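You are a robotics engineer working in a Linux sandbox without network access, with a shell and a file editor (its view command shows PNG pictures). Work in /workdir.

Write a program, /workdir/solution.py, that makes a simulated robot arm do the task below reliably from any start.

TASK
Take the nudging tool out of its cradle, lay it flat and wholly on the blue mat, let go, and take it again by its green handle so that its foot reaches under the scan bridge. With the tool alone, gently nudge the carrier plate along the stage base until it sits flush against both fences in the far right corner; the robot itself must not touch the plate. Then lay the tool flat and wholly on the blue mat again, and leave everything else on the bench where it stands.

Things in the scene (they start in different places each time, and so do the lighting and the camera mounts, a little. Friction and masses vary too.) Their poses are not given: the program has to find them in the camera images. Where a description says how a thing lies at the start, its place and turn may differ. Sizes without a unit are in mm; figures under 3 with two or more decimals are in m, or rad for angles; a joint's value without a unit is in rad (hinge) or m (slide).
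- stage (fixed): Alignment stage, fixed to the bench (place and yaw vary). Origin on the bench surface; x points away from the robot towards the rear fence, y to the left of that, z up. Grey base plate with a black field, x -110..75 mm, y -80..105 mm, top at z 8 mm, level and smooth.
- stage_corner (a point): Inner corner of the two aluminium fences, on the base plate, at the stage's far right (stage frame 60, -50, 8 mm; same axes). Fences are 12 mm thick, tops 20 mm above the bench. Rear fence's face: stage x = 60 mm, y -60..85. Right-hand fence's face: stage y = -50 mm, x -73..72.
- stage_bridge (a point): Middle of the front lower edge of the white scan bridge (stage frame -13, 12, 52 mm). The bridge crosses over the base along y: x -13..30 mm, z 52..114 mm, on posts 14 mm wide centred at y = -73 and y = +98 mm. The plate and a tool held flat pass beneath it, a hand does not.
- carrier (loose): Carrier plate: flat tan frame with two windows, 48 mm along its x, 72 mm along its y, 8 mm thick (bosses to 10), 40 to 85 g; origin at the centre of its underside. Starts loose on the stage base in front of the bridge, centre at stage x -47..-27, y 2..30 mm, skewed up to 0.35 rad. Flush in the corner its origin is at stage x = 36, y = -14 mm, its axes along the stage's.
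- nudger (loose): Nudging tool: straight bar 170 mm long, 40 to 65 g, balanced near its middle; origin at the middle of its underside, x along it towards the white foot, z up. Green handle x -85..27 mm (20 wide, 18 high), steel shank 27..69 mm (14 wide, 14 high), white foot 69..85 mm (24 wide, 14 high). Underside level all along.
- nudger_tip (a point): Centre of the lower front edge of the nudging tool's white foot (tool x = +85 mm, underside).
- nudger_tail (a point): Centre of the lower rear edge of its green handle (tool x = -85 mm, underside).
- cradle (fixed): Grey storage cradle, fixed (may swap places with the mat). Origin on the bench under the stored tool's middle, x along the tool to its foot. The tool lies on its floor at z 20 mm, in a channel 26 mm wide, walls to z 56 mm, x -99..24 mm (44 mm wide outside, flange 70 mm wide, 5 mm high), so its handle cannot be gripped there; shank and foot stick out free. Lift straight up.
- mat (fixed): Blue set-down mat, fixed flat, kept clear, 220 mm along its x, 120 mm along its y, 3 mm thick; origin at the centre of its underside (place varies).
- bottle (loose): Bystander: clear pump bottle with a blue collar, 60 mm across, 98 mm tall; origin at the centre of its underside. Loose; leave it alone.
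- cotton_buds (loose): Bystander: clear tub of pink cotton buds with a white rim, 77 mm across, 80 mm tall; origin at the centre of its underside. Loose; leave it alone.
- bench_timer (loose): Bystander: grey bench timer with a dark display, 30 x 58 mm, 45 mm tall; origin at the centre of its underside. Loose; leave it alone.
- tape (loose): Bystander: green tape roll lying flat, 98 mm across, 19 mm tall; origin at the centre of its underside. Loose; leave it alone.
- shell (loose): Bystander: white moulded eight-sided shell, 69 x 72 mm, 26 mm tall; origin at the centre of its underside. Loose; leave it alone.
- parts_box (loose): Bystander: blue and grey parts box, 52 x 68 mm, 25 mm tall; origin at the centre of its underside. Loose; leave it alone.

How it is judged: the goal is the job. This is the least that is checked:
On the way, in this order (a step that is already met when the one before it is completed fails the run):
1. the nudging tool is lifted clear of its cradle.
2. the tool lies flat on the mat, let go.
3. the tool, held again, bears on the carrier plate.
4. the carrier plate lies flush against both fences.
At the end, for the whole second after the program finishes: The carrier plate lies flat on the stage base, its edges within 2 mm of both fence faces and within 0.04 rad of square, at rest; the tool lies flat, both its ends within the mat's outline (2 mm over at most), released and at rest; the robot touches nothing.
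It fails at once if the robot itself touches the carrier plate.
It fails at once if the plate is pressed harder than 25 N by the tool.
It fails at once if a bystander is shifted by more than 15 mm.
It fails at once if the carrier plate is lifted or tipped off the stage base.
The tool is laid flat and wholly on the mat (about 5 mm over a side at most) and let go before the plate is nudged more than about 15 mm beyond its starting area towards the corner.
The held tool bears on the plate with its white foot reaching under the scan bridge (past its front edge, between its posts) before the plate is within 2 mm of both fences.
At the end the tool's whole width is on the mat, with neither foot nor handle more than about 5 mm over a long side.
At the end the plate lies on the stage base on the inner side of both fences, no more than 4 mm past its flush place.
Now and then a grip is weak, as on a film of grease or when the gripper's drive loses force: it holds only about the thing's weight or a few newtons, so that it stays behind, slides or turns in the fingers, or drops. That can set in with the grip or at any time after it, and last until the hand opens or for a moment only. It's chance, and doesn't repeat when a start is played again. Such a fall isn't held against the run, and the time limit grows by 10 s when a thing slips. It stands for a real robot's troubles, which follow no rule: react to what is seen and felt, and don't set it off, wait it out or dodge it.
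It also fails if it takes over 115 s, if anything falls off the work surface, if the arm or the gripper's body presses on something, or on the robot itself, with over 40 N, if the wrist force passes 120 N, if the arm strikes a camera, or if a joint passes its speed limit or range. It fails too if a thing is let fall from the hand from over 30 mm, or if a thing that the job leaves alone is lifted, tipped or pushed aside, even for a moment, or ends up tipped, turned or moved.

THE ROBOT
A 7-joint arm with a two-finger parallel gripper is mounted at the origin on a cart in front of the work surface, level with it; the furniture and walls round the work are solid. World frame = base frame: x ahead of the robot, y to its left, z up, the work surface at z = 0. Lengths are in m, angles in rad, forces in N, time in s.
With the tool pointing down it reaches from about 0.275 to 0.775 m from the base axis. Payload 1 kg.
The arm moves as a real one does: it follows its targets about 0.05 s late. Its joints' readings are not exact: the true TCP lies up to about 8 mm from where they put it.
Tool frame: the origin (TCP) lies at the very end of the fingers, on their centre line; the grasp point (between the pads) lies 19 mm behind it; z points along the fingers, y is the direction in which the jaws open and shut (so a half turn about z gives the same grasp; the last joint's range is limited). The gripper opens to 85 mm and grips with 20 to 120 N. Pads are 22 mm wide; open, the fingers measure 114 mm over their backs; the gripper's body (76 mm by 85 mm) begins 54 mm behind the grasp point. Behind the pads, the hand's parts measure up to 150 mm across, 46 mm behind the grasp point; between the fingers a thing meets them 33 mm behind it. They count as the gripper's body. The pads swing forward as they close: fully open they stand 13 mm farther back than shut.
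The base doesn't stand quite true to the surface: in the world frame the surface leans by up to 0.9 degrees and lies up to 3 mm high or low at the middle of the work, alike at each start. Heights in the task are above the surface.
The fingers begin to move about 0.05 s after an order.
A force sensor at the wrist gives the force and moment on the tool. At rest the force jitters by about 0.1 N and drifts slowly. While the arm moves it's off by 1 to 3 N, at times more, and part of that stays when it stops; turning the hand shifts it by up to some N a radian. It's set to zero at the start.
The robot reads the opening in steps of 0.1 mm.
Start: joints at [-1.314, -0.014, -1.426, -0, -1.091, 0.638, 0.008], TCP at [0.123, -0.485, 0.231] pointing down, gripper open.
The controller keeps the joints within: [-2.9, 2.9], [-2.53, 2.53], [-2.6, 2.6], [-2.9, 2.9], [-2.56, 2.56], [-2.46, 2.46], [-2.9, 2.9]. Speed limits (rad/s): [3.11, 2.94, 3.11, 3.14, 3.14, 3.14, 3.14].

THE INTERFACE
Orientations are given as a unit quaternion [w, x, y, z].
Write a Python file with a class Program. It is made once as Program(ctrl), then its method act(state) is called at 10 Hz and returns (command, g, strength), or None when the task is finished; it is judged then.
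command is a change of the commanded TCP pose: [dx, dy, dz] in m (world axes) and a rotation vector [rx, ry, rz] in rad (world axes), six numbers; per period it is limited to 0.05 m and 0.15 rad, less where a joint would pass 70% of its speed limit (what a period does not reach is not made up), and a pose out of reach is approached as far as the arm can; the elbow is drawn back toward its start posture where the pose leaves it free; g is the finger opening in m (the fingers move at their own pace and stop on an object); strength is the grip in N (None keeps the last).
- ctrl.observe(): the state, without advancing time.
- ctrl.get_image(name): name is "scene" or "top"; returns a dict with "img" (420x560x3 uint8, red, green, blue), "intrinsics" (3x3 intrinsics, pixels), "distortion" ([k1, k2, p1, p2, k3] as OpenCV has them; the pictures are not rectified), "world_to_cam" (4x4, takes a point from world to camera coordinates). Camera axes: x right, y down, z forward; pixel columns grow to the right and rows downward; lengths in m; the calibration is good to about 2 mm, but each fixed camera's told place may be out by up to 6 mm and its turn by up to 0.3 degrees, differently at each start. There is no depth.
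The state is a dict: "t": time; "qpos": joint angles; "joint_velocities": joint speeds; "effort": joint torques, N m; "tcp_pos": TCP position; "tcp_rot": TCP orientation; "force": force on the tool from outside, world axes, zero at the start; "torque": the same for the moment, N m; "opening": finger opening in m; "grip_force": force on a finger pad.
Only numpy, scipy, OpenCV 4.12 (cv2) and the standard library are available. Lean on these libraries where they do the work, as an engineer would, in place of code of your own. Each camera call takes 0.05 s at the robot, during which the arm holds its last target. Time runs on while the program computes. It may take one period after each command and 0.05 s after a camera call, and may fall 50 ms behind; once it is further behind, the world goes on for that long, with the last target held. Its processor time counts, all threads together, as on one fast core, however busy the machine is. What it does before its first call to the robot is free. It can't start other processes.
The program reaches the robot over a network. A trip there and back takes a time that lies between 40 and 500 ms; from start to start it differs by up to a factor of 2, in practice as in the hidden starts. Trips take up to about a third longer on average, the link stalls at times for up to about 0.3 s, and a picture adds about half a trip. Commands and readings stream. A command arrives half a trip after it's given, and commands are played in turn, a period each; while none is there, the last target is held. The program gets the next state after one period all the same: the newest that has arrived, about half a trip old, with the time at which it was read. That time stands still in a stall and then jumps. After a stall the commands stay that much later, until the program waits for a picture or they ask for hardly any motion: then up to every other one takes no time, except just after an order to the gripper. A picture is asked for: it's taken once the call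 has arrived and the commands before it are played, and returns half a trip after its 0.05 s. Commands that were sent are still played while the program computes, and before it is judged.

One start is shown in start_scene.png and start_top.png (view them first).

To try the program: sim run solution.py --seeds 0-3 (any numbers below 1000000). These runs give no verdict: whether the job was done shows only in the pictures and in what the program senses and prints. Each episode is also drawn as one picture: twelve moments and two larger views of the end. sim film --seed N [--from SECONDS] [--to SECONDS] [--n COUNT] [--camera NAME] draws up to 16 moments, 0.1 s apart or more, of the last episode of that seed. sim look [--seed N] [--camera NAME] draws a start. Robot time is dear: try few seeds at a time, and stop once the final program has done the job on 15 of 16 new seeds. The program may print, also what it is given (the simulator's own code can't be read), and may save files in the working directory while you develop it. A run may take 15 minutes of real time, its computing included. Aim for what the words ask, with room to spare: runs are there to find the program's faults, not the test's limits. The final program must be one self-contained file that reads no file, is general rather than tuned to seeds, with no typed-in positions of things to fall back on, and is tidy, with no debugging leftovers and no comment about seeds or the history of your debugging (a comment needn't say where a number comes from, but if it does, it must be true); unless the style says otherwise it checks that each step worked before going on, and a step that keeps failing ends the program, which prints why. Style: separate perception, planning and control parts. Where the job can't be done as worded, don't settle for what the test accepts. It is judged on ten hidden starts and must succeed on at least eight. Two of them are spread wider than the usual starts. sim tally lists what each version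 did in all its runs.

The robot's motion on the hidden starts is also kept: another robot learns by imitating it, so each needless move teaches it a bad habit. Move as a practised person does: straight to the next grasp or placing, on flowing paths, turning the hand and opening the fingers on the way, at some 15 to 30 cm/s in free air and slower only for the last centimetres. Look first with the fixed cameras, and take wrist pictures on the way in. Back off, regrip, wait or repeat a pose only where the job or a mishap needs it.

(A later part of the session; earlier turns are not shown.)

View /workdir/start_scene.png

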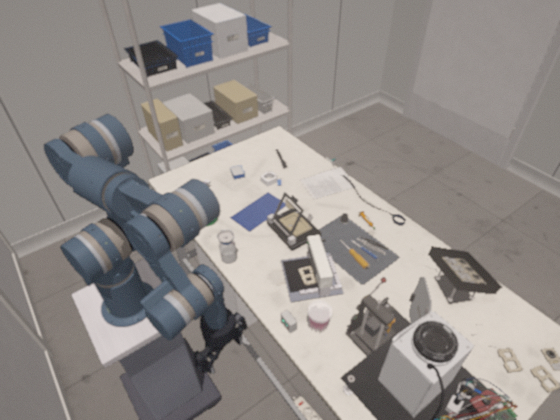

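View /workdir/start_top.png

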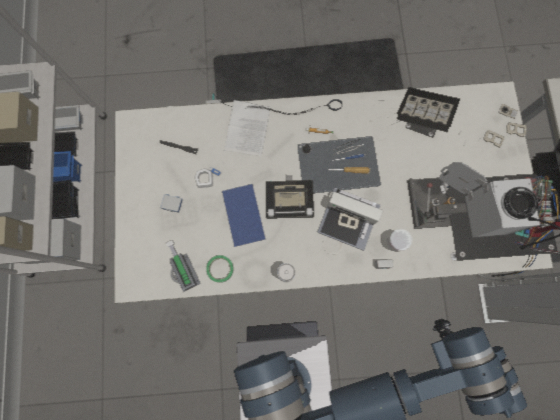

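```bash
cd /workdir && cat -n solution.py | sed -n 1,520p
```

```bash
cd /workdir && cat -n solution.py | sed -n 520,1200p; cat devtail.py; ls . runs data
```

```text
     1	"""Nudge the carrier plate into the stage's corner with the nudging tool.
     2	
     3	Three parts: perception (model fits in the two fixed cameras), planning (grips, paths and
     4	the pushes) and control (the arm's motions and the job's sequence, with its checks).
     5	
     6	A pose is [x, y, z, yaw, pitch] in m and rad; positive pitch is nose down. A hand pose of
     7	pitch 0 points straight down, with the jaws closing across its heading.
     8	"""
     9	from collections import deque, namedtuple
    10	from functools import cached_property
    11	from itertools import combinations, product
    12	
    13	import cv2
    14	import numpy as np
    15	from scipy.spatial.transform import Rotation
    16	
    17	MM = 1e-3
    18	PERIOD = 0.1
    19	UP = np.array([0, 0, 1.0, 0, 0])
    20	
    21	# Shapes in their own frames, mm: (x0, x1, y0, y1, z0, z1).
    22	HANDLE = (-85, 27, -10, 10, 0, 18)
    23	SHANK = (27, 69, -7, 7, 0, 14)
    24	FOOT = (69, 85, -12, 12, 0, 14)
    25	TOOL = (-85, 85, -12, 12, 0, 18)
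    26	PLATE = (-24, 24, -36, 36, 0, 8)
    27	MAT = (-110, 110, -60, 60, 0, 3)
    28	BASE = (-110, 75, -80, 105, 0, 8)
    29	BRIDGE = (-13, 30, -80, 105, 52, 114)
    30	REAR_FENCE_X, RIGHT_FENCE_Y, LEFT_POST_Y = 60, -50, 91
    31	CRADLE = (-99, 24, -22, 22, 0, 56)
    32	CRADLE_FLOOR = 20
    33	TIP, BASE_TOP, MAT_TOP = FOOT[1], BASE[5], MAT[5]
    34	
    35	
    36	class Mishap(Exception):
    37	    """A step didn't work."""
    38	
    39	
    40	class Lost(Mishap):
    41	    """The tool is no longer in the hand."""
    42	
    43	
    44	def require(value, reason):
    45	    if value is None:
    46	        raise Mishap(reason)
    47	    return value
    48	
    49	
    50	def axes(pose):
    51	    cy, sy, cp, sp = np.cos(pose[3]), np.sin(pose[3]), np.cos(pose[4]), np.sin(pose[4])
    52	    return np.array([[cy * cp, -sy, cy * sp], [sy * cp, cy, sy * sp], [-sp, 0, cp]])
    53	
    54	
    55	def to_world(pose, points):
    56	    return np.asarray(points) * MM @ axes(pose).T + pose[:3]
    57	
    58	
    59	def to_local(pose, points):
    60	    return (np.asarray(points) - pose[:3]) @ axes(pose) / MM
    61	
    62	
    63	def place(frame, x=0.0, y=0.0, z=0.0, yaw=0.0, pitch=0.0):
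    64	    """The pose at (x, y, z) mm in a frame, turned by yaw and pitch."""
    65	    return np.r_[to_world(frame, [x, y, z]), frame[3] + yaw, frame[4] + pitch]
    66	
    67	
    68	def at_height(pose, z):
    69	    return np.r_[pose[:2], z, pose[3:]]
    70	
    71	
    72	def wrap(angle):
    73	    return (angle + np.pi) % (2 * np.pi) - np.pi
    74	
    75	
    76	def corners(box):
    77	    return np.array(list(product(box[0:2], box[2:4], box[4:6])), float)
    78	
    79	
    80	# ---------------------------------------------------------------------------- perception
    81	
    82	class View:
    83	    """One picture, its camera model and the colour channels that things are found in."""
    84	
    85	    def __init__(self, shot, shift=(0, 0, 0)):
    86	        self.rgb = cv2.split(shot["img"].astype(np.float32))
    87	        self.matrix, self.distortion = np.array(shot["intrinsics"]), np.array(shot["distortion"])
    88	        self.extrinsics = np.array(shot["world_to_cam"])
    89	        self.shift = np.array(shift, float)  # where this camera sees a thing, less where it is
    90	
    91	    @property
    92	    def eye(self):
    93	        return -self.extrinsics[:3, :3].T @ self.extrinsics[:3, 3] - self.shift
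    94	
    95	    @cached_property
    96	    def grey(self):
    97	        return sum(self.rgb) / 3
    98	
    99	    @cached_property
   100	    def log_grey(self):
   101	        return 100 * np.log(self.grey + 20)
   102	
   103	    @cached_property
   104	    def green(self):
   105	        r, g, b = self.rgb
   106	        return g - (r + b) / 2
   107	
   108	    @cached_property
   109	    def blue(self):
   110	        r, g, b = self.rgb
   111	        return b - r
   112	
   113	    @cached_property
   114	    def is_green(self):
   115	        r, g, b = self.rgb
   116	        return np.clip((g - np.maximum(r, b)) / (self.grey + 20) * 8 - 0.4, 0, 1)
   117	
   118	    @cached_property
   119	    def is_blue(self):
   120	        r, g, b = self.rgb
   121	        return np.clip((b - np.maximum(r, g)) / (self.grey + 20) * 8 - 0.6, 0, 1)
   122	
   123	    @cached_property
   124	    def is_pale(self):
   125	        bench = np.percentile(self.grey[::4, ::4], 90)
   126	        return (1 - self.is_blue) * np.clip(self.grey / np.float32(bench) * 3 - 1.1, 0, 1)
   127	
   128	    def project(self, points):
   129	        cam = (points + self.shift) @ self.extrinsics[:3, :3].T + self.extrinsics[:3, 3]
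   130	        x, y = cam[..., 0] / cam[..., 2], cam[..., 1] / cam[..., 2]
   131	        k1, k2, p1, p2, k3 = self.distortion
   132	        r2 = x * x + y * y
   133	        radial = 1 + r2 * (k1 + r2 * (k2 + r2 * k3))
   134	        bent = np.stack([x * radial + 2 * p1 * x * y + p2 * (r2 + 2 * x * x),
   135	                         y * radial + 2 * p2 * x * y + p1 * (r2 + 2 * y * y)], -1)
   136	        return bent * np.diag(self.matrix)[:2] + self.matrix[:2, 2]
   137	
   138	    def sample(self, channel, pixels):
   139	        return cv2.remap(getattr(self, channel), pixels.astype(np.float32), None,
   140	                         cv2.INTER_CUBIC, borderMode=cv2.BORDER_REPLICATE)
   141	
   142	    def hidden_by(self, frame, box, points, margin=3):
   143	        """Which world points lie behind a box."""
   144	        start = to_local(frame, points)
   145	        ray = to_local(frame, self.eye) - start
   146	        a = (np.array(box[0::2]) - margin - start) / ray
   147	        b = (np.array(box[1::2]) + margin - start) / ray
   148	        return np.minimum(a, b).max(1).clip(0) < np.maximum(a, b).min(1)
   149	
   150	
   151	def edge(a, b, bright):
   152	    """Samples along a model edge, as rows of point (mm), direction and brighter side."""
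   153	    a, b = np.array(a, float), np.array(b, float)
   154	    length = np.linalg.norm(b - a)
   155	    points = np.linspace(a, b, max(2, int(length / 3) + 1))
   156	    return np.hstack([points, np.tile(np.r_[(b - a) / length, bright], (len(points), 1))])
   157	
   158	
   159	def silhouette(view, pose, box, trim=3):
   160	    """The edges that outline a bright box in a view, corners left out."""
   161	    eye, limits, edges = to_local(pose, view.eye), np.reshape(box, (3, 2)), []
   162	    for (i, j), (si, sj) in product(combinations(range(3), 2), product((0, 1), repeat=2)):
   163	        if ((eye[i] > limits[i, si]) == si) != ((eye[j] > limits[j, sj]) == sj):
   164	            k, ends, inward = 3 - i - j, np.zeros((2, 3)), np.zeros(3)
   165	            if limits[k, 1] - limits[k, 0] > 2 * trim + 2:
   166	                ends[:, i], ends[:, j], ends[:, k] = limits[i, si], limits[j, sj], limits[k] + [trim, -trim]
   167	                inward[[i, j]] = 1 - 2 * si, 1 - 2 * sj
   168	                edges.append(edge(*ends, inward))
   169	    return np.vstack(edges)
   170	
   171	
   172	ON_SURFACE = (0.05, 0.05, 1e-6, 0.5, 1e-6)
   173	
   174	
   175	def fit_edges(terms, guess, spread=ON_SURFACE, reaches=(3, 2, 1.25, 1.25)):
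   176	    """Move a pose until the model's edges lie on the pictures' edges.
   177	
   178	    terms are (view, channel, edges); spread is how far each part of the pose may be from the
   179	    guess; reaches are the search widths in pixels. Returns the pose and the share of edge
   180	    samples that were found where the model puts them.
   181	    """
   182	    pose, prior = np.array(guess, float), np.diag(1 / np.square(spread))
   183	    for reach in reaches:
   184	        steps = np.arange(-reach - 0.5, reach + 0.51, 0.25)
   185	        rows = []
   186	        for view, channel, edges in terms:
   187	            def pixels(p, nudge=0):
   188	                return view.project(to_world(p, edges[:, :3] + nudge))
   189	            here = pixels(pose)
   190	            normal = (pixels(pose, edges[:, 3:6]) - here)[:, ::-1] * [1, -1]
   191	            normal /= np.linalg.norm(normal, axis=1, keepdims=True)
   192	            normal *= np.sign((normal * (pixels(pose, edges[:, 6:]) - here)).sum(1, keepdims=True))
   193	            profile = view.sample(channel, here[:, None] + normal[:, None] * steps[:, None])
   194	            rise = (profile[:, 4:] - profile[:, :-4]).clip(0)
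   195	            peak = rise.max(1)
   196	            crest = (rise - 0.6 * peak[:, None]).clip(0)
   197	            offset = crest @ steps[2:-2] / (crest.sum(1) + 1e-9)
   198	            slopes = [((pixels(pose + d) - here) * normal).sum(1) / 1e-4 for d in np.eye(5) * 1e-4]
   199	            rows.append(np.column_stack([offset, (peak / 4 - 1).clip(0, 1), *slopes]))
   200	        rows = np.vstack(rows)
   201	        offset, clear, jacobian = rows[:, 0], rows[:, 1], rows[:, 2:]
   202	        weight = clear
   203	        for _ in range(4):
   204	            weighted = jacobian.T * weight / 0.5 ** 2
   205	            step = np.linalg.solve(weighted @ jacobian + prior, weighted @ offset + prior @ (guess - pose))
   206	            miss = offset - jacobian @ step
   207	            weight = clear / (1 + (miss / (0.3 * reach)) ** 2)
   208	        pose += step
   209	    return pose, np.mean((clear > 0.5) & (np.abs(miss) < 0.6))
   210	
   211	
   212	class Finder:
   213	    """Coarse search of the arm's work area for a pattern of bright and dark boxes."""
   214	
   215	    CELL = 4
   216	    GRID = np.stack(np.meshgrid(np.arange(200, 850, CELL), np.arange(-650, 700, CELL), indexing="ij"), -1) * MM
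   217	
   218	    def __init__(self, channel, height, boxes, yaws):
   219	        self.channel, self.height, self.yaws, self.kernels = channel, height * MM, yaws, []
   220	        half = int(max(np.hypot(max(-b[0], b[1]), max(-b[2], b[3])) for b in boxes) / self.CELL) + 1
   221	        x, y = np.mgrid[-half:half + 1, -half:half + 1] * self.CELL
   222	        for yaw in yaws:
   223	            u, v = x * np.cos(yaw) + y * np.sin(yaw), y * np.cos(yaw) - x * np.sin(yaw)
   224	            kernel = 0
   225	            for x0, x1, y0, y1, value in boxes:
   226	                inside = np.minimum.reduce([u - x0, x1 - u, v - y0, y1 - v])
   227	                mask = np.clip(inside / self.CELL + 0.5, 0, 1)
   228	                kernel = kernel + value * mask / mask.sum()
   229	            self.kernels.append(kernel.astype(np.float32))
   230	
   231	    def best(self, view, count=1):
   232	        """The best matches as (score, pose on the bench)."""
   233	        points = np.dstack([self.GRID, np.full(self.GRID.shape[:2], self.height)])
   234	        plan = view.sample(self.channel, view.project(points))
   235	        scores = np.array([cv2.filter2D(plan, -1, kernel) for kernel in self.kernels])
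   236	        top, found = scores.max(0), []
   237	        for _ in range(count):
   238	            i, j = np.unravel_index(top.argmax(), top.shape)
   239	            found.append((top[i, j], np.r_[self.GRID[i, j], 0, self.yaws[scores[:, i, j].argmax()], 0]))
   240	            cv2.circle(top, (int(j), int(i)), 12, -1e9, -1)
   241	        return found
   242	
   243	
   244	STAGE_FINDER = Finder("log_grey", BASE_TOP, [
   245	    (-102, -76, -42, 92, -2), (-76, -15, 72, 92, -1), (-76, -15, -43, -32, -1),  # black field
   246	    (-130, -108, -70, 100, 1), (-100, -20, -78, -46, 1), (-100, -20, 97, 115, 1),  # around it
   247	    (-57, -17, -15, 45, 0.7), (15, 50, -60, 90, 0.3)], np.arange(-1.3, 0.7, 0.08))  # plate, bridge
   248	MAT_FINDER = Finder("is_blue", MAT_TOP, [(*MAT[:4], 1)], np.arange(-1.5, 1.6, 0.13))
   249	HANDLE_FINDER = Finder("is_green", 30, [
   250	    (-56, 56, -8, 8, 1), (-66, 66, 16, 28, -1), (-66, 66, -28, -16, -1),
   251	    (-72, -60, -10, 10, -0.2), (60, 72, -10, 10, -0.2)], np.arange(-1.5, 1.6, 0.1))
   252	
   253	FIELD_EDGES = np.vstack([edge((-104, -40, 8), (-104, 90, 8), (-1, 0, 0)),
   254	                         edge((-100, 94, 8), (-20, 94, 8), (0, 1, 0)),
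   255	                         edge((-100, -44, 8), (-80, -44, 8), (0, -1, 0))])
   256	
   257	
   258	def fit_field(view, guess, reaches=(4, 3, 2)):
   259	    """The stage's pose from the outline of its black field."""
   260	    pose, _ = fit_edges([(view, "log_grey", FIELD_EDGES)], guess, reaches=reaches)
   261	    return fit_edges([(view, "grey", FIELD_EDGES)], pose, reaches=(1, 1))
   262	
   263	
   264	def find_stage(top):
   265	    pose, support = max((fit_field(top, guess) for _, guess in STAGE_FINDER.best(top, 3)), key=lambda fit: fit[1])
   266	    rim = silhouette(top, pose, BASE)
   267	    rim[:, 6:] *= -1  # the base plate is darker than the bench
   268	    terms = [(top, "grey", FIELD_EDGES), (top, "grey", rim[rim[:, 0] < -20])]
   269	    return fit_edges(terms, pose, reaches=(1, 1))[0] if support > 0.7 else None
   270	
   271	
   272	def fit_mat(view, guess, spread=ON_SURFACE):
   273	    return fit_edges([(view, "blue", silhouette(view, guess, MAT))], guess, spread, reaches=(6, 4, 2, 1.5))
   274	
   275	
   276	def find_mat(top):
   277	    score, guess = MAT_FINDER.best(top)[0]
   278	    return fit_mat(top, guess)[0] if score > 0.6 else None
   279	
   280	
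   281	PLATE_BRIGHT = np.array([(x, y, 0) for x in range(-21, 22, 6) for y in range(-33, 34, 6)
   282	                         if abs(y) > 30 or abs(y + 2) < 4 or x < -16 or (x > 14 and abs(y) > 12)])
   283	PLATE_DARK = np.array([(x, y, 0) for x in range(-30, 31, 6) for y in range(-42, 43, 6) if abs(x) == 30 or abs(y) == 42]
   284	                      + list(product((-7, 0, 6), (10, 16, 22), [0])) + list(product((-8, 0), (-13, -19), [0])))
   285	
   286	
   287	def find_plate(top, stage, tool=None):
   288	    """Search the black field for the plate's frame and windows, then fit its outline."""
   289	    def in_the_open(points):
   290	        x, y, _ = to_local(stage, points).T
   291	        shown = (x > -100) & (y > -39) & (y < 90) & ~top.hidden_by(stage, BRIDGE, points)
   292	        if tool is not None:
   293	            shown &= ~top.hidden_by(tool, TOOL, points, margin=5)
   294	        return shown
   295	
   296	    cell = 3
   297	    x, y = np.mgrid[-112:0:cell, -50:98:cell]
   298	    points = to_world(stage, np.dstack([x, y, np.full_like(x, BASE_TOP + PLATE[5])]))
   299	    plan = top.sample("log_grey", top.project(points))
   300	    shown = in_the_open(points.reshape(-1, 3)).reshape(x.shape)
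   301	    plan = np.float32(((plan - np.percentile(plan[shown], 30) - 20).clip(0, 50) - 15) * shown)
   302	    best = (-np.inf, None)
   303	    for yaw in np.arange(-1.2, 1.21, 0.1):
   304	        kernel = np.zeros((39, 39), np.float32)
   305	        for pattern, value in ((PLATE_BRIGHT, 1), (PLATE_DARK, -1)):
   306	            cells = np.round(pattern @ axes([0, 0, 0, yaw, 0]).T / cell).astype(int) + 19
   307	            np.add.at(kernel, (cells[:, 0], cells[:, 1]), value)
   308	        score = cv2.filter2D(plan, -1, kernel, borderType=cv2.BORDER_CONSTANT)
   309	        i = np.unravel_index(score.argmax(), score.shape)
   310	        if score[i] > best[0]:
   311	            best = (score[i], place(stage, x[i], y[i], BASE_TOP, yaw))
   312	    edges = silhouette(top, best[1], PLATE, trim=7)
   313	    notch = (edges[:, 0] > 20) & (np.abs(edges[:, 1]) < 14)
   314	    edges = edges[~notch & in_the_open(to_world(best[1], edges[:, :3]))]
   315	    if len(edges) < 15:
   316	        return None
   317	    pose, support = fit_edges([(top, "grey", edges)], best[1], reaches=(2, 1.5, 1.25))
   318	    return pose if support > 0.6 else None
   319	
   320	
   321	def find_handle(top, heading):
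   322	    """The tool's pose from above. Its grooves mark the tail; heading decides if they don't show."""
   323	    score, middle = HANDLE_FINDER.best(top)[0]
   324	    if score < 0.6:
   325	        return None
   326	    face = [(top, "green", silhouette(top, middle, (-56, 56, -10, 10, 29, 30)))]
   327	    middle, _ = fit_edges(face, middle)
   328	    if np.cos(middle[3] - heading) < 0:
   329	        middle[3] = wrap(middle[3] + np.pi)
   330	    x, y = np.meshgrid(np.arange(-48, 49), (-3, 0, 3))
   331	    line = top.sample("grey", top.project(to_world(middle, np.dstack([x, y, np.full_like(x, 30)])))).mean(0)
   332	    ripple = np.abs(line[5:-5] - (line[:-10] + line[10:]) / 2)
   333	    if ripple[-28:].mean() > 2.5 * ripple[:28].mean():
   334	        middle[3] = wrap(middle[3] + np.pi)
   335	    return place(middle, x=29, z=12)
   336	
   337	
   338	def green_box(view, pose):
   339	    """The handle is rounded: from the side it looks slimmer than the box round it."""
   340	    sight = view.eye - pose[:3]
   341	    return HANDLE if sight[2] > 2 * np.linalg.norm(sight[:2]) else (-84, 26, -7, 7, 3, 17)
   342	
   343	
   344	def match_tool(view, guesses, shown_from=HANDLE[0], on_mat=False, reach=9):
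   345	    """Of several tool poses, the one that best fits the colours after a shift of a few pixels.
   346	
   347	    The handle is green and in view from x = shown_from on; on the mat, the pale foot shows
   348	    as well. Returns the score and the shifted pose.
   349	    """
   350	    best = (-np.inf, None, None)
   351	    for guess in guesses:
   352	        bounds = view.project(to_world(guess, corners(TOOL)))
   353	        origin = np.floor(bounds.min(0)) - 4
   354	        size = (np.ceil(bounds.max(0)) + 5 - origin).astype(int)
   355	
   356	        def draw(*boxes):
   357	            mask = np.zeros(size[::-1], np.float32)
   358	            for box in boxes:
   359	                outline = view.project(to_world(guess, corners(box))) - origin
   360	                cv2.fillConvexPoly(mask, cv2.convexHull(np.int32(outline * 16)), 1, shift=4)
   361	            return mask
   362	
   363	        def contrast(channel, body, spared, ring_weight):
   364	            ring = cv2.dilate(body, np.ones((7, 7))) * (1 - body) * (1 - spared)
   365	            window = cv2.getRectSubPix(channel, (size + 2 * reach).tolist(), (origin + (size - 1) / 2).tolist())
   366	            return cv2.matchTemplate(window, body / body.sum() - ring_weight * ring / ring.sum(), cv2.TM_CCORR)
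   367	
   368	        box = green_box(view, guess)
   369	        handle = draw(box)
   370	        score = contrast(view.is_green, draw((max(box[0], shown_from), *box[1:])), handle, 1.5)
   371	        if on_mat:
   372	            score += 0.7 * contrast(view.is_pale, draw(FOOT), draw(box, SHANK), 1)
   373	        _, peak, _, cell = cv2.minMaxLoc(score)
   374	        if peak > best[0]:
   375	            best = (peak, guess, np.array(cell) - reach)
   376	    peak, guess, shift = best
   377	    slopes = (view.project(guess[:3] + np.eye(3)[:2] * MM) - view.project(guess[:3])).T
   378	    return peak, guess + np.r_[np.linalg.solve(slopes, shift) * MM, 0, 0, 0]
   379	
   380	
   381	def fit_handle(view, guess, spread):
   382	    terms = [(view, "green", silhouette(view, guess, green_box(view, guess)))]
   383	    return fit_edges(terms, guess, spread, reaches=(2, 2, 2))[0]
   384	
   385	
   386	def fit_front(top, stage, guess):
   387	    """The held tool's pose over the stage, from what shows ahead of the hand. Its height is kept."""
   388	    shown = (10, *HANDLE[1:])
   389	    score, guess = match_tool(top, [guess], shown[0], reach=8)
   390	    handle, shank, foot = (silhouette(top, guess, box, trim) for box, trim in ((shown, 2), (SHANK, 6), (FOOT, 3)))
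   391	    bright = np.vstack([shank[shank[:, 3] > 0], foot[foot[:, 0] > FOOT[0]]])
   392	    points = to_world(guess, bright[:, :3])
   393	    bright = bright[(to_local(stage, points)[:, 0] > -100) & ~top.hidden_by(stage, BRIDGE, points)]
   394	    terms = [(top, "green", handle[handle[:, 0] > shown[0]])]
   395	    if len(bright):
   396	        terms.append((top, "grey", bright))
   397	    pose, support = fit_edges(terms, guess, (0.02, 0.02, 1e-6, 0.02, 1e-6), reaches=(2, 1.5, 1.25))
   398	    return pose if score > 0.3 and support > 0.5 else None
   399	
   400	
   401	class Perception:
   402	    """Keeps the bench's layout and answers the job's questions with fresh pictures.
   403	
   404	    The cameras disagree by some millimetres. The layout is kept in their mean frame, and
   405	    each camera's pictures are shifted into that frame.
   406	    """
   407	
   408	    def __init__(self, ctrl):
   409	        self.ctrl = ctrl
   410	        self.shift = {"top": np.zeros(3), "scene": np.zeros(3)}
   411	        self.stage = self.mat = self.cradle = self.plate = None
   412	
   413	    def look(self, name):
   414	        return View(self.ctrl.get_image(name), self.shift[name])
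   415	
   416	    def survey(self):
   417	        """Find stage, plate, mat and cradle; returns the stored tool's pose."""
   418	        top, scene = self.look("top"), self.look("scene")
   419	        stage = require(find_stage(top), "the stage is not to be seen")
   420	        other, support = fit_field(scene, stage, reaches=(7, 5, 3, 2))
   421	        if support > 0.7:
   422	            half = (other[:3] - stage[:3]) / 2
   423	            self.shift = {"top": -half, "scene": half}
   424	            top.shift = -half
   425	            stage[:3] += half
   426	        self.stage = stage
   427	        self.plate = require(find_plate(top, stage), "the plate is not to be seen on the stage")
   428	        self.mat = require(find_mat(top), "the mat is not to be seen")
   429	        guess = require(find_handle(top, heading=0), "the tool is not to be seen")
   430	        guess[2] = CRADLE_FLOOR * MM
   431	        tool, _ = fit_edges([(top, "green", silhouette(top, guess, (*HANDLE[:4], 17, 18)))], guess)
   432	        self.cradle = at_height(tool, 0)
   433	        return tool
   434	
   435	    def pitch_in_hand(self, pose_at):
   436	        """The held tool's pitch, or None if it isn't there; pose_at gives its pose for a pitch."""
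   437	        scene = self.look("scene")
   438	        score, pose = match_tool(scene, map(pose_at, np.arange(-1.6, 1.61, 0.1)))
   439	        return fit_handle(scene, pose, (0.01, 0.01, 1e-6, 1e-6, 0.1))[4] if score > 0.25 else None
   440	
   441	    def tool_on_mat(self, expected):
   442	        """The pose of the tool that was just let go, or None unless it lies wholly on the mat."""
   443	        scene = self.look("scene")
   444	        mat, support = fit_mat(scene, self.mat, (0.01, 0.01, 1e-6, 1e-6, 1e-6))
   445	        if support > 0.2:
   446	            scene.shift = scene.shift + mat[:3] - self.mat[:3]
   447	        guesses = [place(expected, yaw=yaw) for yaw in np.arange(-0.3, 0.31, 0.05)]
   448	        score, pose = match_tool(scene, guesses, on_mat=True)
   449	        return pose if score > 0.4 and self.within_mat(pose) else None
   450	
   451	    def within_mat(self, tool):
   452	        outline = to_local(self.mat, to_world(tool, corners(TOOL)))
   453	        return (np.abs(outline) < [MAT[1] - 5, MAT[3] - 5, MAT_TOP + TOOL[5] + 8]).all()
   454	
   455	    def lost_tool(self, heading):
   456	        """Search the bench for the tool; the second camera tells how high it lies."""
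   457	        top = self.look("top")
   458	        guess = find_handle(top, heading)
   459	        if guess is None:
   460	            return None
   461	        ray = np.r_[(top.eye - guess[:3]) / (top.eye[2] - guess[2]), 0, 0]
   462	        guesses = [guess + ray * (z * MM - guess[2]) for z in range(0, 61, 4)]
   463	        score, seen = match_tool(self.look("scene"), guesses, reach=0)
   464	        return fit_handle(top, seen if score > 0.3 else guesses[0], ON_SURFACE)
   465	
   466	
   467	# ------------------------------------------------------------------------------ planning
   468	
   469	# Where the TCP is on the tool (mm along it and above its underside), how far the hand leans
   470	# back, the width gripped and the jaws' opening on the way in (mm), and the force (N).
   471	Grip = namedtuple("Grip", "along above lean width opening force")
   472	BY_SHANK = Grip(51, 1.5, 0.0, 14, 48, 35)
   473	# Leaning back keeps the hand off the bridge and the wrist out of the top camera's view.
   474	BY_HANDLE = Grip(-12, 5.5, 0.3, 20, 42, 50)
   475	WEAK = 0.6  # a grip with less than this share of its force is not to be trusted
   476	
   477	FREE, NEAR, SLIDE, TOUCH, PRESS = 0.28, 0.09, 0.045, 0.007, 0.004  # speeds, m/s
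   478	OVER_CRADLE, OVER_ALL, OVER_ALL_EMPTY = 0.085, 0.135, 0.17  # crossing heights
   479	HOVER, LOOK_HEIGHT = 3, 20  # the foot's height over the stage base, mm
   480	FINGER_CLEARANCE = 5 * MM  # open fingers reach lower as they close
   481	NOSE_DOWN = 0.04  # makes the foot the tool's lowest part on the stage
   482	FLUSH_Y = RIGHT_FENCE_Y + PLATE[3]
   483	FLUSH_TIP_X = REAR_FENCE_X - 2 * PLATE[1]
   484	
   485	# Tip positions (x, y) in the stage frame, mm: the quick part of a push, the direction of its
   486	# slow part, how far that goes until the plate is flush with the fence, and its speed.
   487	Stroke = namedtuple("Stroke", "path direction to_flush speed")
   488	
   489	
   490	def bench_level(pose):
   491	    """About where the arm reads the bench's surface, as measured by touch; the job feels for the rest."""
   492	    return (7 * MM + 0.011 * pose[1]) * UP
   493	
   494	
   495	def hand_on(tool, grip):
   496	    hand = place(tool, grip.along, 0, grip.above, pitch=-grip.lean)
   497	    return hand + bench_level(hand)
   498	
   499	
   500	def tool_in(hand, grip, pivot=0.0):
   501	    """The held tool's pose, after it has turned by pivot about the middle of the pads."""
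   502	    pads = place(place(hand - bench_level(hand), pitch=grip.lean), z=7 - grip.above, pitch=pivot)
   503	    return place(pads, -grip.along, 0, -7)
   504	
   505	
   506	def tool_at(stage, tip, height=HOVER):
   507	    return place(place(stage, *tip, BASE_TOP + height, pitch=NOSE_DOWN), x=-TIP)
   508	
   509	
   510	def tip_in(stage, tool):
   511	    return to_local(stage, to_world(tool, [TIP, 0, 0]))
   512	
   513	
   514	def plate_in(stage, plate):
   515	    return (*to_local(stage, plate[:3])[:2], wrap(plate[3] - stage[3]))
   516	
   517	
   518	def at_right_fence(stage, plate):
   519	    _, y, skew = plate_in(stage, plate)
   520	    return abs(skew) < 0.25 and y < FLUSH_Y + 3.5 + 20 * abs(skew)
```

```text
   520	    return abs(skew) < 0.25 and y < FLUSH_Y + 3.5 + 20 * abs(skew)
   521	
   522	
   523	def side_stroke(stage, plate):
   524	    """Sweep the plate to the right fence with the side of the foot.
   525	
   526	    The foot's corner bears on the end of the plate's edge that sticks out, which turns the
   527	    plate square and keeps it from wedging across the stage.
   528	    """
   529	    x, y, skew = plate_in(stage, plate)
   530	    lead, lever, half_foot = np.clip(skew / 0.12, -1, 1), 15, (FOOT[1] - FOOT[0]) / 2
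   531	    meet = np.array([x + half_foot + lead * (lever * np.cos(skew) - half_foot) - PLATE[3] * np.sin(skew),
   532	                     y + PLATE[3] * np.cos(skew) + lever * abs(np.sin(skew)) + FOOT[3]])
   533	    end = np.array([x + half_foot + 3 * lead, FLUSH_Y + PLATE[3] + FOOT[3]])
   534	    lane = to_local(stage, to_world(plate, corners(PLATE)))[:, 1].max() + FOOT[3] + 5
   535	    slow = 3 + 18 * abs(skew)
   536	    meet[1] = max(meet[1], end[1] + slow + 2)
   537	    path = [np.array([meet[0], lane]), meet, end + [0, slow]]
   538	    post = np.array([BRIDGE[0] - 7, LEFT_POST_Y - FOOT[3] - 6])
   539	    if lane > post[1] and max(meet[0], end[0]) > post[0]:  # stay in front of the post until past it
   540	        path[:2] = [np.array([min(meet[0], post[0]), y]) for y in (lane, post[1])]
   541	    return Stroke(path, np.array([0, -1]), slow, TOUCH)
   542	
   543	
   544	def front_stroke(stage, plate):
   545	    """Push the plate under the bridge to the rear fence, bearing right so it hugs the other fence."""
   546	    _, _, skew = plate_in(stage, plate)
   547	    meet = to_local(stage, to_world(plate, [PLATE[0], np.clip(8 + 30 * skew, 0, 14), 0]))[:2]
   548	    slow = 5
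   549	    path = [meet - [4 + 12 * abs(skew), 0], np.array([FLUSH_TIP_X - slow, FLUSH_Y - 3])]
   550	    return Stroke(path, np.array([1, 0]), slow, PRESS)
   551	
   552	
   553	def behind(stage, plate):
   554	    """Tip positions that lead from the plate's left side round to its back, once it is swept right."""
   555	    x = plate_in(stage, plate)[0] + PLATE[0] - 20
   556	    return [np.array([x, FLUSH_Y + PLATE[3] + FOOT[3] + 14]), np.array([x, FLUSH_Y + 8])]
   557	
   558	
   559	def clearest_grip(tool, obstacles):
   560	    """A grip on a fallen tool that keeps the open hand away from the (frame, box) obstacles."""
   561	    hull = [(x, y * half_width, z) for x in (-15, 0, 15) for y in np.linspace(-1, 1, 13)
   562	            for z, half_width in ((0, 40), (20, 46), (40, 56), (60, 72), (90, 72))]
   563	    hull += list(product((-42, 42), (-30, 0, 30), (73, 120)))
   564	
   565	    def merit(grip):
   566	        points = to_world(place(tool, grip.along, 0, grip.above, pitch=-grip.lean), hull)
   567	        room = 20
   568	        for frame, box in obstacles:
   569	            local = to_local(frame, points)
   570	            outside = np.maximum(box[0::2] - local, local - box[1::2])
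   571	            room = min(room, outside.max(1).min())
   572	        return room - abs(grip.along) / 20
   573	
   574	    facing_out = np.cos(tool[3] - np.arctan2(tool[1], tool[0])) > 0.4
   575	    return max((Grip(along, 5.5, lean, 14 if along > SHANK[0] else 20, 50, 50)
   576	                for along in (0, -20, -40, -60, -72, BY_SHANK.along) for lean in (0.0, 0.3 * facing_out)), key=merit)
   577	
   578	
   579	def way_out(stage, tool):
   580	    """The tool pose that frees its foot from the scan bridge, if it is near or under it."""
   581	    x, y, z = tip_in(stage, tool)
   582	    if BRIDGE[0] - 25 < x < BASE[1] and BASE[2] < y < BASE[3] and z < BRIDGE[4]:
   583	        return [place(tool, x=BRIDGE[0] - 45 - x) + 4 * MM * UP]
   584	    return []
   585	
   586	
   587	def crossing(start, goal, height):
   588	    """Waypoints from start up to a height and across to above goal.
   589	
   590	    A crossing from one half of the bench to the other is bent to pass neither close to the
   591	    arm's base nor out among the tall things at the back.
   592	    """
   593	    if np.linalg.norm(goal[:2] - start[:2]) < 0.02:
   594	        return []
   595	    points = [at_height(start, height)] if start[2] < height - 0.01 else []
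   596	    if start[1] * goal[1] < 0:
   597	        middle = start + (goal - start) * np.clip(start[1] / (start[1] - goal[1]), 0.35, 0.65)
   598	        radius = np.linalg.norm(middle[:2])
   599	        middle[:2] *= np.clip(radius, 0.37, 0.45) / radius
   600	        points.append(at_height(middle, max(middle[2], height)))
   601	    return points + [at_height(goal, height)]
   602	
   603	
   604	def lowering_arc(hand, grip, pivot):
   605	    """Hand poses that set a hanging tool's low end down first and then lay the rest flat."""
   606	    arm = abs((TIP if pivot > 0 else HANDLE[0]) - grip.along) * MM
   607	    heading = np.sign(pivot) * np.array([np.cos(hand[3]), np.sin(hand[3])])
   608	    return [hand + np.r_[heading * arm * (1 - np.cos(a)), arm * np.sin(a), 0, 0]
   609	            for a in np.arange(abs(pivot), 0.15, -0.25)]
   610	
   611	
   612	def trajectory(points, speeds, blend, end_speed=0.0, accel=0.6):
   613	    """One pose a period along the points, with rounded corners and even acceleration."""
   614	    scale = np.array([1, 1, 1, 0.25, 0.25])
   615	    points = np.array(points) * scale
   616	    path, limit = [points[0]], [0.0]
   617	
   618	    def line(goal, speed):
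   619	        count = int(np.linalg.norm(goal - path[-1]) / (0.5 * MM)) + 2
   620	        path.extend(np.linspace(path[-1], goal, count + 1)[1:])
   621	        limit.extend([speed] * count)
   622	
   623	    for i in range(1, len(points) - 1):
   624	        legs = points[[i - 1, i + 1]] - points[i]
   625	        lengths = np.linalg.norm(legs, axis=1) + 1e-9
   626	        cuts = np.minimum(blend, lengths / 2)
   627	        before, after = legs * (cuts / lengths)[:, None]
   628	        line(points[i] + before, speeds[i - 1])
   629	        u = np.linspace(0, 1, 61)[1:, None]
   630	        bend = np.linalg.norm((legs / lengths[:, None]).sum(0)) + 1e-6
   631	        path.extend(points[i] + (1 - u) ** 2 * before + u ** 2 * after)
   632	        corner_speed = np.sqrt(2 * accel * cuts.mean() / bend) + 1e-3
   633	        limit.extend(np.minimum(np.linspace(speeds[i - 1], speeds[i], 60), corner_speed))
   634	    line(points[-1], speeds[-1])
   635	    limit[-1] = end_speed
   636	
   637	    path = np.array(path)
   638	    steps = np.linalg.norm(np.diff(path, axis=0), axis=1) + 1e-9
   639	    gain = 2 * accel * np.r_[0, np.cumsum(steps)]
   640	    square = np.minimum.accumulate(np.square(limit) - gain) + gain
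   641	    square = np.minimum.accumulate((square + gain)[::-1])[::-1] - gain
   642	    speed = np.sqrt(square.clip(0))
   643	    times = np.r_[0, np.cumsum(2 * steps / (speed[1:] + speed[:-1] + 1e-6))]
   644	    ticks = np.linspace(0, times[-1], int(np.ceil(times[-1] / PERIOD)) + 1)[1:]
   645	    return np.column_stack([np.interp(ticks, times, column) for column in path.T]) / scale
   646	
   647	
   648	# ------------------------------------------------------------------------------- control
   649	
   650	Contact = namedtuple("Contact", "pose force moment")
   651	
   652	
   653	class Arm:
   654	    """Motions as generators that yield one command a period and watch force and grip."""
   655	
   656	    STIFFNESS = 5.5 / MM
   657	    SENSOR_HEIGHT = 0.18  # from the TCP back to the force sensor
   658	
   659	    def __init__(self, state):
   660	        self.rotation = Rotation.from_quat(np.roll(state["tcp_rot"], -1))
   661	        heading = self.rotation.as_matrix()[:2, 0]
   662	        self.target = np.r_[state["tcp_pos"], np.arctan2(heading[1], heading[0]), 0]
   663	        self.opening, self.strength = 85 * MM, BY_SHANK.force
   664	        self.held_width = None  # the opening at which the tool was gripped
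   665	        self.watch_grip = False  # a fall in grip force is to raise a Mishap
   666	        self.wrenches = deque(maxlen=8)
   667	        self.update(state)
   668	
   669	    def update(self, state):
   670	        self.state = state
   671	        self.position, self.force = np.array(state["tcp_pos"]), np.array(state["force"])
   672	        to_sensor = -self.SENSOR_HEIGHT * Rotation.from_quat(np.roll(state["tcp_rot"], -1)).as_matrix()[:, 2]
   673	        self.wrenches.append(np.r_[self.force, state["torque"] + np.cross(to_sensor, self.force)])  # about the TCP
   674	
   675	    def send(self, pose):
   676	        rotation = Rotation.from_euler("xyz", [np.pi, pose[4], pose[3]])
   677	        command = np.r_[pose[:3] - self.target[:3], (rotation * self.rotation.inv()).as_rotvec()]
   678	        self.target, self.rotation = np.array(pose), rotation
   679	        yield command, self.opening, self.strength
   680	        if self.held_width is not None and self.state["opening"] < self.held_width - 3.5 * MM:
   681	            self.held_width = None
   682	            raise Lost("the tool slipped out of the fingers")
   683	
   684	    def grip_is_weak(self):
   685	        return self.state["grip_force"] < WEAK * self.strength
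   686	
   687	    def check_grip(self, braking=()):
   688	        if self.watch_grip and self.grip_is_weak():
   689	            self.watch_grip = False
   690	            for pose in braking:
   691	                yield from self.send(pose)
   692	            raise Mishap("the grip has gone weak")
   693	
   694	    def move(self, points, speeds, blend=0.05, end_speed=0.0, max_force=14):
   695	        """Follow the points; stop and back off if something is in the way."""
   696	        poses = trajectory([self.target, *points], np.broadcast_to(speeds, len(points)), blend, end_speed)
   697	        for i, pose in enumerate(poses):
   698	            step = pose[:3] - self.target[:3]
   699	            direction = step / (np.linalg.norm(step) + 1e-9)
   700	            if -self.force @ direction > max_force:
   701	                back = np.r_[self.position - 8 * MM * direction, self.target[3:]]
   702	                for retreat in trajectory([self.target, back], [FREE], blend, accel=1.5):
   703	                    yield from self.send(retreat)
   704	                raise Mishap("the hand or the tool ran into something")
   705	            yield from self.send(pose)
   706	            ahead = poses[min(i + 1, len(poses) - 1)] - pose
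   707	            yield from self.check_grip(braking=(pose + share * ahead for share in (0.7, 1.0)))
   708	
   709	    def settle(self):
   710	        """Wait until the arm has really arrived."""
   711	        for _ in range(10):
   712	            if np.linalg.norm(self.position - self.target[:3]) < 1.5 * MM:
   713	                return
   714	            yield from self.send(self.target)
   715	
   716	    def feel(self, direction, distance, speed, threshold, ease):
   717	        """Creep on until a force resists, then ease off; returns the Contact, or None.
   718	
   719	        The target never leads the reported position by much, which bounds the force however
   720	        late the readings come.
   721	        """
   722	        rest, start, gone = np.median(self.wrenches, 0), self.target, 0.0
   723	        lead = 1.2 * MM + 0.4 * speed
   724	        for _ in range(int(3 * distance / speed / PERIOD) + 15):
   725	            reached = (self.position - start[:3]) @ direction[:3]
   726	            wrench = self.wrenches[-1] - rest
   727	            if -wrench[:3] @ direction[:3] > threshold:
   728	                yield from self.send(start + direction * (reached - ease))
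   729	                return Contact(start + direction * reached, wrench[:3], wrench[3:])
   730	            if reached > distance:
   731	                break
   732	            gone = max(gone, min(gone + speed * PERIOD, max(reached, 0) + lead))
   733	            yield from self.send(start + direction * gone)
   734	            yield from self.check_grip()
   735	        return None
   736	
   737	    def close(self, force):
   738	        """Shut the fingers; returns the width (mm) at which they stop."""
   739	        wide, self.opening, self.strength = self.opening, 0.0, force
   740	        rest, last = np.median(self.wrenches, 0)[:3], self.state
   741	        for _ in range(25):
   742	            yield from self.send(self.target)
   743	            now = self.state
   744	            if now["t"] > last["t"] + PERIOD / 2:
   745	                if now["opening"] < wide - 2 * MM and abs(now["opening"] - last["opening"]) < 0.5 * MM:
   746	                    break
   747	                last = now
   748	        across = axes(self.target)[:, 1]
   749	        give = (self.position - self.target[:3] + (self.force - rest) / self.STIFFNESS) @ across
   750	        yield from self.send(self.target + np.r_[give * across, 0, 0])  # centre on what is gripped
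   751	        return self.state["opening"] / MM
   752	
   753	    def open(self, width, confirm=False):
   754	        """Open the fingers. They are clear after two periods; confirm also waits for the reading."""
   755	        self.held_width, self.watch_grip, self.opening = None, False, width * MM
   756	        for periods in range(20):
   757	            if periods >= 2 and (not confirm or self.state["opening"] > self.opening - 2 * MM):
   758	                break
   759	            yield from self.send(self.target)
   760	
   761	
   762	class Job:
   763	    """The task's sequence. Each step checks itself and raises a Mishap if it went wrong."""
   764	
   765	    MAX_MISHAPS = 8
   766	
   767	    def __init__(self, ctrl, arm):
   768	        self.ctrl, self.arm, self.eyes = ctrl, arm, Perception(ctrl)
   769	        self.offset = np.zeros(5)  # the arm's reading of a pose less the cameras'
   770	        self.mat_offset = None  # the same at the mat, once the tool has been laid there
   771	        self.resting = None  # the tool's pose while it lies somewhere known
   772	        self.grip = None  # how the tool is held
   773	        self.steady = True  # the held tool is believed to sit as it was gripped
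   774	        self.from_mat = False  # the grip was taken on the mat, so it fits the mat's height
   775	        self.pushing_home = False  # the plate is on its way under the bridge
   776	        self.plate_touched = self.plate_done = False
   777	
   778	    def hand(self, tool, grip=None):
   779	        return hand_on(tool, grip or self.grip) + self.offset
   780	
   781	    def held(self, pivot=0.0):
   782	        return tool_in(self.arm.target - self.offset, self.grip, pivot)
   783	
   784	    def over_stage(self, tip, height=HOVER):
   785	        return self.hand(tool_at(self.eyes.stage, tip, height))
   786	
   787	    def run(self):
   788	        try:
   789	            self.resting = self.eyes.survey()
   790	        except Mishap as reason:
   791	            print(f"Giving up: {reason}.")
   792	            return
< truncated lines 274-327 >
...on the foot, or else on the handle or the cradle
   847	                shift[:2] = axes(arm.target)[:2, 0] * (-9 if 21.5 < width < 30 else 10) * MM
   848	            self.offset = self.offset + shift
   849	            yield from arm.move([arm.target + shift], SLIDE)
   850	        raise Mishap("the fingers get no proper grip on the tool")
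   851	
   852	    def pick_up(self):
   853	        tool, cradle = self.resting, self.eyes.cradle
   854	        x, y, z = to_local(cradle, tool[:3])
   855	        if -15 < x < 45 and abs(y) < 12 and z < CRADLE[5] - 12 and abs(wrap(tool[3] - cradle[3])) < 0.2:
   856	            yield from self.take_from_cradle(place(cradle, x=max(x, 0), z=CRADLE_FLOOR))
   857	        else:
   858	            yield from self.take_from_bench(tool)
   859	
   860	    def take_from_cradle(self, tool):
   861	        arm = self.arm
   862	        arm.opening = BY_SHANK.opening * MM
   863	        goal = self.hand(tool, BY_SHANK)
   864	        yield from self.travel([goal + 0.025 * UP, goal], [FREE, NEAR], OVER_ALL_EMPTY, blend=0.08)
   865	        for _ in range(3):
   866	            yield from self.close_on(BY_SHANK)
   867	            gripped, arm.watch_grip = arm.target, False  # here the picture judges the grip
   868	            yield from arm.move([gripped + (OVER_CRADLE - CRADLE_FLOOR * MM) * UP], 0.16, max_force=30)
   869	            pitch = self.eyes.pitch_in_hand(self.held)
   870	            if pitch is not None and abs(pitch) < 0.14 and not arm.grip_is_weak():
   871	                arm.watch_grip = True
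   872	                return
   873	            print("The tool isn't held firm and level; putting it back to grip it again.")
   874	            yield from arm.move([gripped], 0.06, max_force=25)
   875	            self.grip = None
   876	            yield from arm.open(BY_SHANK.opening, confirm=True)
   877	        raise Mishap("the tool doesn't come out of its cradle level")
   878	
   879	    def take_from_bench(self, tool):
   880	        """Take the tool wherever it fell, coming down with care and feeling for what it lies on."""
   881	        arm, eyes = self.arm, self.eyes
   882	        bearing = np.arctan2(tool[1], tool[0])
   883	        tool[3] = bearing + wrap(tool[3] - bearing)
   884	        grip = clearest_grip(tool, [(eyes.cradle, CRADLE), (eyes.stage, BRIDGE), (eyes.plate, (*PLATE[:5], 20))])
   885	        arm.opening = grip.opening * MM
   886	        goal = self.hand(tool, grip)
   887	        yield from self.travel([goal + 0.08 * UP, goal + 4 * MM * UP], [FREE, 0.025], OVER_ALL_EMPTY,
   888	                               blend=0.02, end_speed=TOUCH, max_force=5)
   889	        floor = yield from arm.feel(-UP, 22 * MM, TOUCH, 2.5, ease=FINGER_CLEARANCE)
   890	        if floor is None:
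   891	            yield from arm.move([goal], SLIDE)
   892	        yield from arm.settle()
   893	        yield from self.close_on(grip)
   894	        self.steady = False
   895	
   896	    def search(self):
   897	        """Draw the hand back out of the cameras' way and look for the tool."""
   898	        arm = self.arm
   899	        heading, bearing = arm.target[3], np.arctan2(arm.target[1], arm.target[0])
   900	        yield from arm.open(BY_SHANK.opening)
   901	        for side in (bearing, bearing - 0.7 * np.sign(bearing)):
   902	            rise = [at_height(arm.target, OVER_ALL_EMPTY)] if arm.target[2] < OVER_ALL_EMPTY - 0.01 else []
   903	            aside = place(np.array([0, 0, 0, side, 0]), x=360, z=200, pitch=-0.3)
   904	            yield from arm.move(rise + [aside], FREE, max_force=30)
   905	            self.resting = self.eyes.lost_tool(heading)
   906	            if self.resting is not None:
   907	                return
   908	        raise Mishap("the tool is not to be seen")
   909	
   910	    def lay_down(self):
   911	        """Lay the tool in the middle of the mat and let go."""
   912	        arm, pivot = self.arm, 0.0
   913	        tool = place(self.eyes.mat, z=MAT_TOP)
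   914	        offset = self.offset if self.mat_offset is None else self.mat_offset
   915	        goal = hand_on(tool, self.grip) + offset
   916	        if not self.steady:
   917	            if np.linalg.norm((arm.target - goal)[:2]) > 0.02:
   918	                out = self.way_out()
   919	                clear = (out or [arm.target])[-1]
   920	                yield from arm.move(out + [at_height(clear, max(clear[2], OVER_ALL))], 0.15, max_force=30)
   921	            pitch = self.eyes.pitch_in_hand(self.held)
   922	            pivot = 0.0 if pitch is None else pitch - self.held()[4]
   923	        levelled = np.clip(pivot, -0.15, 0.3)  # the wrist takes out this much, the mat the rest
   924	        goal[4] -= levelled
   925	        arc = lowering_arc(goal, self.grip, pivot - levelled)
   926	        height = OVER_CRADLE if self.grip is BY_SHANK and self.steady else OVER_ALL
   927	        if arc:
   928	            height += arc[0][2] - goal[2]
   929	            arm.strength = 20
   930	        margin = (2 if self.from_mat and self.steady else 5) * MM
   931	        route = [(arc or [goal])[0] + 0.02 * UP, *arc, goal + margin * UP]
   932	        yield from self.travel(route, [FREE] + [0.07] * (len(arc) + 1), height, end_speed=TOUCH,
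   933	                               max_force=14 if self.steady else 30)
   934	        down = yield from arm.feel(-UP, margin + 14 * MM, TOUCH, 2.5, ease=1.5 * MM)
   935	        require(down, "the mat is not where it should be")
   936	        if self.mat_offset is None:
   937	            self.mat_offset = offset + (down.pose[2] - goal[2]) * UP
   938	        self.offset, self.grip, self.resting = self.mat_offset, None, tool
   939	        yield from arm.open(BY_HANDLE.opening)
   940	
   941	    def change_grip(self):
   942	        """Slide the open hand back along the tool to its handle, check the tool, and grip."""
   943	        arm = self.arm
   944	        goal = self.hand(self.resting, BY_HANDLE)
   945	        yield from arm.move([(arm.target + goal) / 2 + 0.025 * UP, goal], 0.18, max_force=25)
   946	        seen = require(self.eyes.tool_on_mat(self.resting), "the tool doesn't lie properly on the mat")
   947	        along = to_local(self.resting, seen[:3])[0]
   948	        if abs(along) > 13:
   949	            yield from arm.move([self.hand(place(self.resting, x=along), BY_HANDLE)], NEAR)
   950	        if self.offset[2] > 4 * MM:  # suspiciously high: the tool may have come down on one end
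   951	            floor = yield from arm.feel(-UP, 20 * MM, TOUCH, 2.5, ease=FINGER_CLEARANCE)
   952	            require(floor, "the mat is not where it should be")
   953	            self.offset = self.mat_offset = self.offset + (floor.pose[2] + FINGER_CLEARANCE - goal[2]) * UP
   954	            yield from arm.settle()
   955	        yield from self.close_on(BY_HANDLE)
   956	        self.from_mat = True
   957	
   958	    def glance(self):
   959	        """A picture from above and the hand's pose in it."""
   960	        top = self.eyes.look("top")
   961	        return top, np.r_[self.ctrl.observe()["tcp_pos"], self.arm.target[3:]]
   962	
   963	    def align(self, top, hand):
   964	        """Correct the offset by where the picture shows the held tool; returns how far (mm) its tip was out."""
   965	        believed = tool_in(hand - self.offset, self.grip)
   966	        seen = require(fit_front(top, self.eyes.stage, believed), "the tool doesn't sit in the hand as it should")
   967	        self.offset = hand - hand_on(seen, self.grip)
   968	        return np.linalg.norm(tip_in(self.eyes.stage, seen) - tip_in(self.eyes.stage, believed))
   969	
   970	    def nudge(self):
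   971	        """Sweep the plate to the right fence, then push it along that into the corner."""
   972	        eyes = self.eyes
   973	        yield from self.come_down_on_stage()
   974	        for _ in range(4):
   975	            if self.must_sweep():
   976	                yield from self.push(side_stroke(eyes.stage, eyes.plate))
   977	                retreat = behind(eyes.stage, eyes.plate)
   978	            else:
   979	                self.pushing_home, stroke = True, front_stroke(eyes.stage, eyes.plate)
   980	                self.plate_done = abs((yield from self.push(stroke))) < 4
   981	                if self.plate_done:
   982	                    return
   983	                print("The plate didn't stop at its flush place; looking again.")
   984	                retreat = [stroke.path[0] - [12, 0]]
   985	            yield from self.arm.move([self.over_stage(tip) for tip in retreat], 0.12, blend=0.014)
   986	            top, hand = self.glance()
   987	            if self.align(top, hand) > 7:
   988	                raise Mishap("the tool has shifted in the fingers")
   989	            self.note_plate(top)
   990	        raise Mishap("the plate doesn't go into the corner")
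   991	
   992	    def must_sweep(self):
   993	        return not self.pushing_home and not at_right_fence(self.eyes.stage, self.eyes.plate)
   994	
   995	    def note_plate(self, top):
   996	        plate = find_plate(top, self.eyes.stage, self.held())
   997	        if plate is not None:
   998	            self.eyes.plate, self.pushing_home = plate, False
   999	        elif not self.pushing_home:
  1000	            raise Mishap("the plate is not to be seen")
  1001	
  1002	    def come_down_on_stage(self):
  1003	        """Arrive above the first push, sight the tool, and feel for the base with its foot."""
  1004	        arm, eyes = self.arm, self.eyes
  1005	
  1006	        def first_tip():
  1007	            if self.must_sweep():
  1008	                return side_stroke(eyes.stage, eyes.plate).path[0]
  1009	            return front_stroke(eyes.stage, eyes.plate).path[0] - [6, 0]
  1010	
  1011	        x, y = first_tip()
  1012	        lookout = (min(x, BRIDGE[0] - 32), min(y + 8, 84))
  1013	        yield from self.travel([self.over_stage(lookout, LOOK_HEIGHT)], [0.2], OVER_ALL)
  1014	        top, hand = self.glance()
  1015	        self.align(top, hand)
  1016	        if self.plate_touched:
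  1017	            self.note_plate(top)
  1018	        tip, self.plate_touched = first_tip(), True
  1019	        yield from arm.move([self.over_stage(tip, 16), self.over_stage(tip, 5)], [NEAR, SLIDE], end_speed=TOUCH)
  1020	        down = yield from arm.feel(-UP, 16 * MM, TOUCH, 2, ease=HOVER * MM)
  1021	        require(down, "the stage base is not where it should be")
  1022	        lever = -down.moment @ axes(arm.target)[:, 1] / down.force[2]
  1023	        if lever < 0.035:  # firmly held, the tool touches with its far end
  1024	            raise Mishap("the tool gives way in the fingers")
  1025	        self.offset = self.offset + (down.pose[2] - self.over_stage(tip, 0)[2]) * UP
  1026	        self.align(top, hand)  # again, now that the tool's height in the picture is known
  1027	
  1028	    def push(self, stroke):
  1029	        """Push until the fence is felt; returns how far (mm) short of flush that was."""
  1030	        points = [self.over_stage(tip) for tip in stroke.path]
  1031	        yield from self.arm.move(points, SLIDE, blend=0.004, end_speed=stroke.speed, max_force=8)
  1032	        direction = np.r_[axes(self.eyes.stage)[:, :2] @ stroke.direction, 0, 0]
  1033	        stop = yield from self.arm.feel(direction, (stroke.to_flush + 7) * MM, stroke.speed, 2.5, ease=1.5 * MM)
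  1034	        require(stop, "the plate is not felt against the fence")
  1035	        return stroke.to_flush - (stop.pose - points[-1]) @ direction / MM
  1036	
  1037	
  1038	class Program:
  1039	    def __init__(self, ctrl):
  1040	        self.ctrl, self.arm, self.commands = ctrl, None, None
  1041	
  1042	    def act(self, state):
  1043	        if self.arm is None:
  1044	            self.arm = Arm(state)
  1045	            self.commands = Job(self.ctrl, self.arm).run()
  1046	        self.arm.update(state)
  1047	        return next(self.commands, None)

import pickle as _pk, os as _os
_P=Program
class _C:
    def __init__(s,c,o): s.c=c; s.o=o
    def observe(s): return s.c.observe()
    def get_image(s,n):
        r=s.c.get_image(n); s.o.pics.append((n,r,s.c.observe(),s.o.p.arm.target.copy())); return r
def _tr(cls,name,fmt,gen=False):
    f=getattr(cls,name)
    def g(self,*a,**k):
        r=yield from f(self,*a,**k); print('   ',name,fmt(self,r,*a)); return r
    def h(self,*a,**k):
        r=f(self,*a,**k); print('   ',name,fmt(self,r,*a)); return r
    setattr(cls,name,g if gen else h)
np.set_printoptions(suppress=True,precision=2)
_tr(Job,'push',lambda s,r,*a:r if r is None else round(r,1),1)
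_tr(Job,'lay_down',lambda s,r:(s.offset[:3]*1e3,round(s.arm.state['t'],1)),1)
_tr(Job,'come_down_on_stage',lambda s,r:(s.offset[:3]*1e3,s.eyes.shift['scene'][:2]*1e3,np.array(plate_in(s.eyes.stage,s.eyes.plate))),1)
_tr(Job,'note_plate',lambda s,r,*a:(np.array(plate_in(s.eyes.stage,s.eyes.plate)),s.offset[:3]*1e3))
_tr(Perception,'pitch_in_hand',lambda s,r,*a:r if r is None else round(r,3))
_tr(Perception,'tool_on_mat',lambda s,r,e:r if r is None else (to_local(e,r[:3])[:2],round(float(r[3]-e[3]),3)))
_tr(Perception,'lost_tool',lambda s,r,e:r if r is None else r*[1e3,1e3,1e3,1,1])
class Program:
    def __init__(s,c): s.p=_P(_C(c,s)); s.log=[]; s.pics=[]
    def act(s,st):
        try: c=s.p.act(st)
        except Exception:
            import traceback; print(traceback.format_exc()); c=None
        g=s.p.commands; tag=[]
        while g is not None and g.gi_frame is not None: tag.append(g.gi_code.co_name); g=g.gi_yieldfrom
        tag='/'.join(tag[2:-1])
        if c is not None and 'FAULT' in globals(): c=FAULT(s,st,tag,c)
        s.log.append((st,s.p.arm.target.copy(),s.p.arm.opening,tag))
        if c is None:
            for k in ('top','scene'): s.p.ctrl.get_image(k)
            n=len(_os.listdir('runs')); _pk.dump((s.log,s.pics),open('runs/r%03d.pkl'%n,'wb')); print('    saved',n)
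        return c
_tr(Arm,'feel',lambda s,r,*a:None if r is None else (r.force,round(float(-r.moment@axes(s.target)[:,1]/r.force[2]),3)),1)
.:
data
dev.py
dev_a.py
dev_b.py
dev_c.py
dev_d.py
devtail.py
e1.py
e2.py
endv.py
exp_head.py
gap.py
inj.sh
lv.py
mot.py
p1.py
perc.py
pics
plot.py
probe.py
pv.py
q2.py
q3.py
q4.py
qs.py
runs
show.py
solution.py
start_scene.png
start_top.png
summ.py
t1.py
t10.py
t11.py
t12.py
t2.py
t3.py
t4.py
t5.py
t6.py
t7.py
t8.py
t9.py
util.py
weak.py

data:
p000.pkl
p001.pkl
p002.pkl
p003.pkl
p004.pkl
p005.pkl
p006.pkl
p007.pkl
p008.pkl
p009.pkl
p010.pkl
p011.pkl
p012.pkl
p013.pkl
p014.pkl
p015.pkl
p016.pkl
p017.pkl
p018.pkl
p019.pkl
p020.pkl
p021.pkl
p022.pkl
p023.pkl

runs:
r000.pkl
r001.pkl
r002.pkl
r003.pkl
r004.pkl
r005.pkl
r006.pkl
r007.pkl
r008.pkl
r009.pkl
r010.pkl
r011.pkl
r012.pkl
r013.pkl
r014.pkl
r015.pkl
r016.pkl
r017.pkl
r018.pkl
r019.pkl
r020.pkl
r021.pkl
r022.pkl
r023.pkl
r024.pkl
r025.pkl
r026.pkl
r027.pkl
r028.pkl
r029.pkl
```

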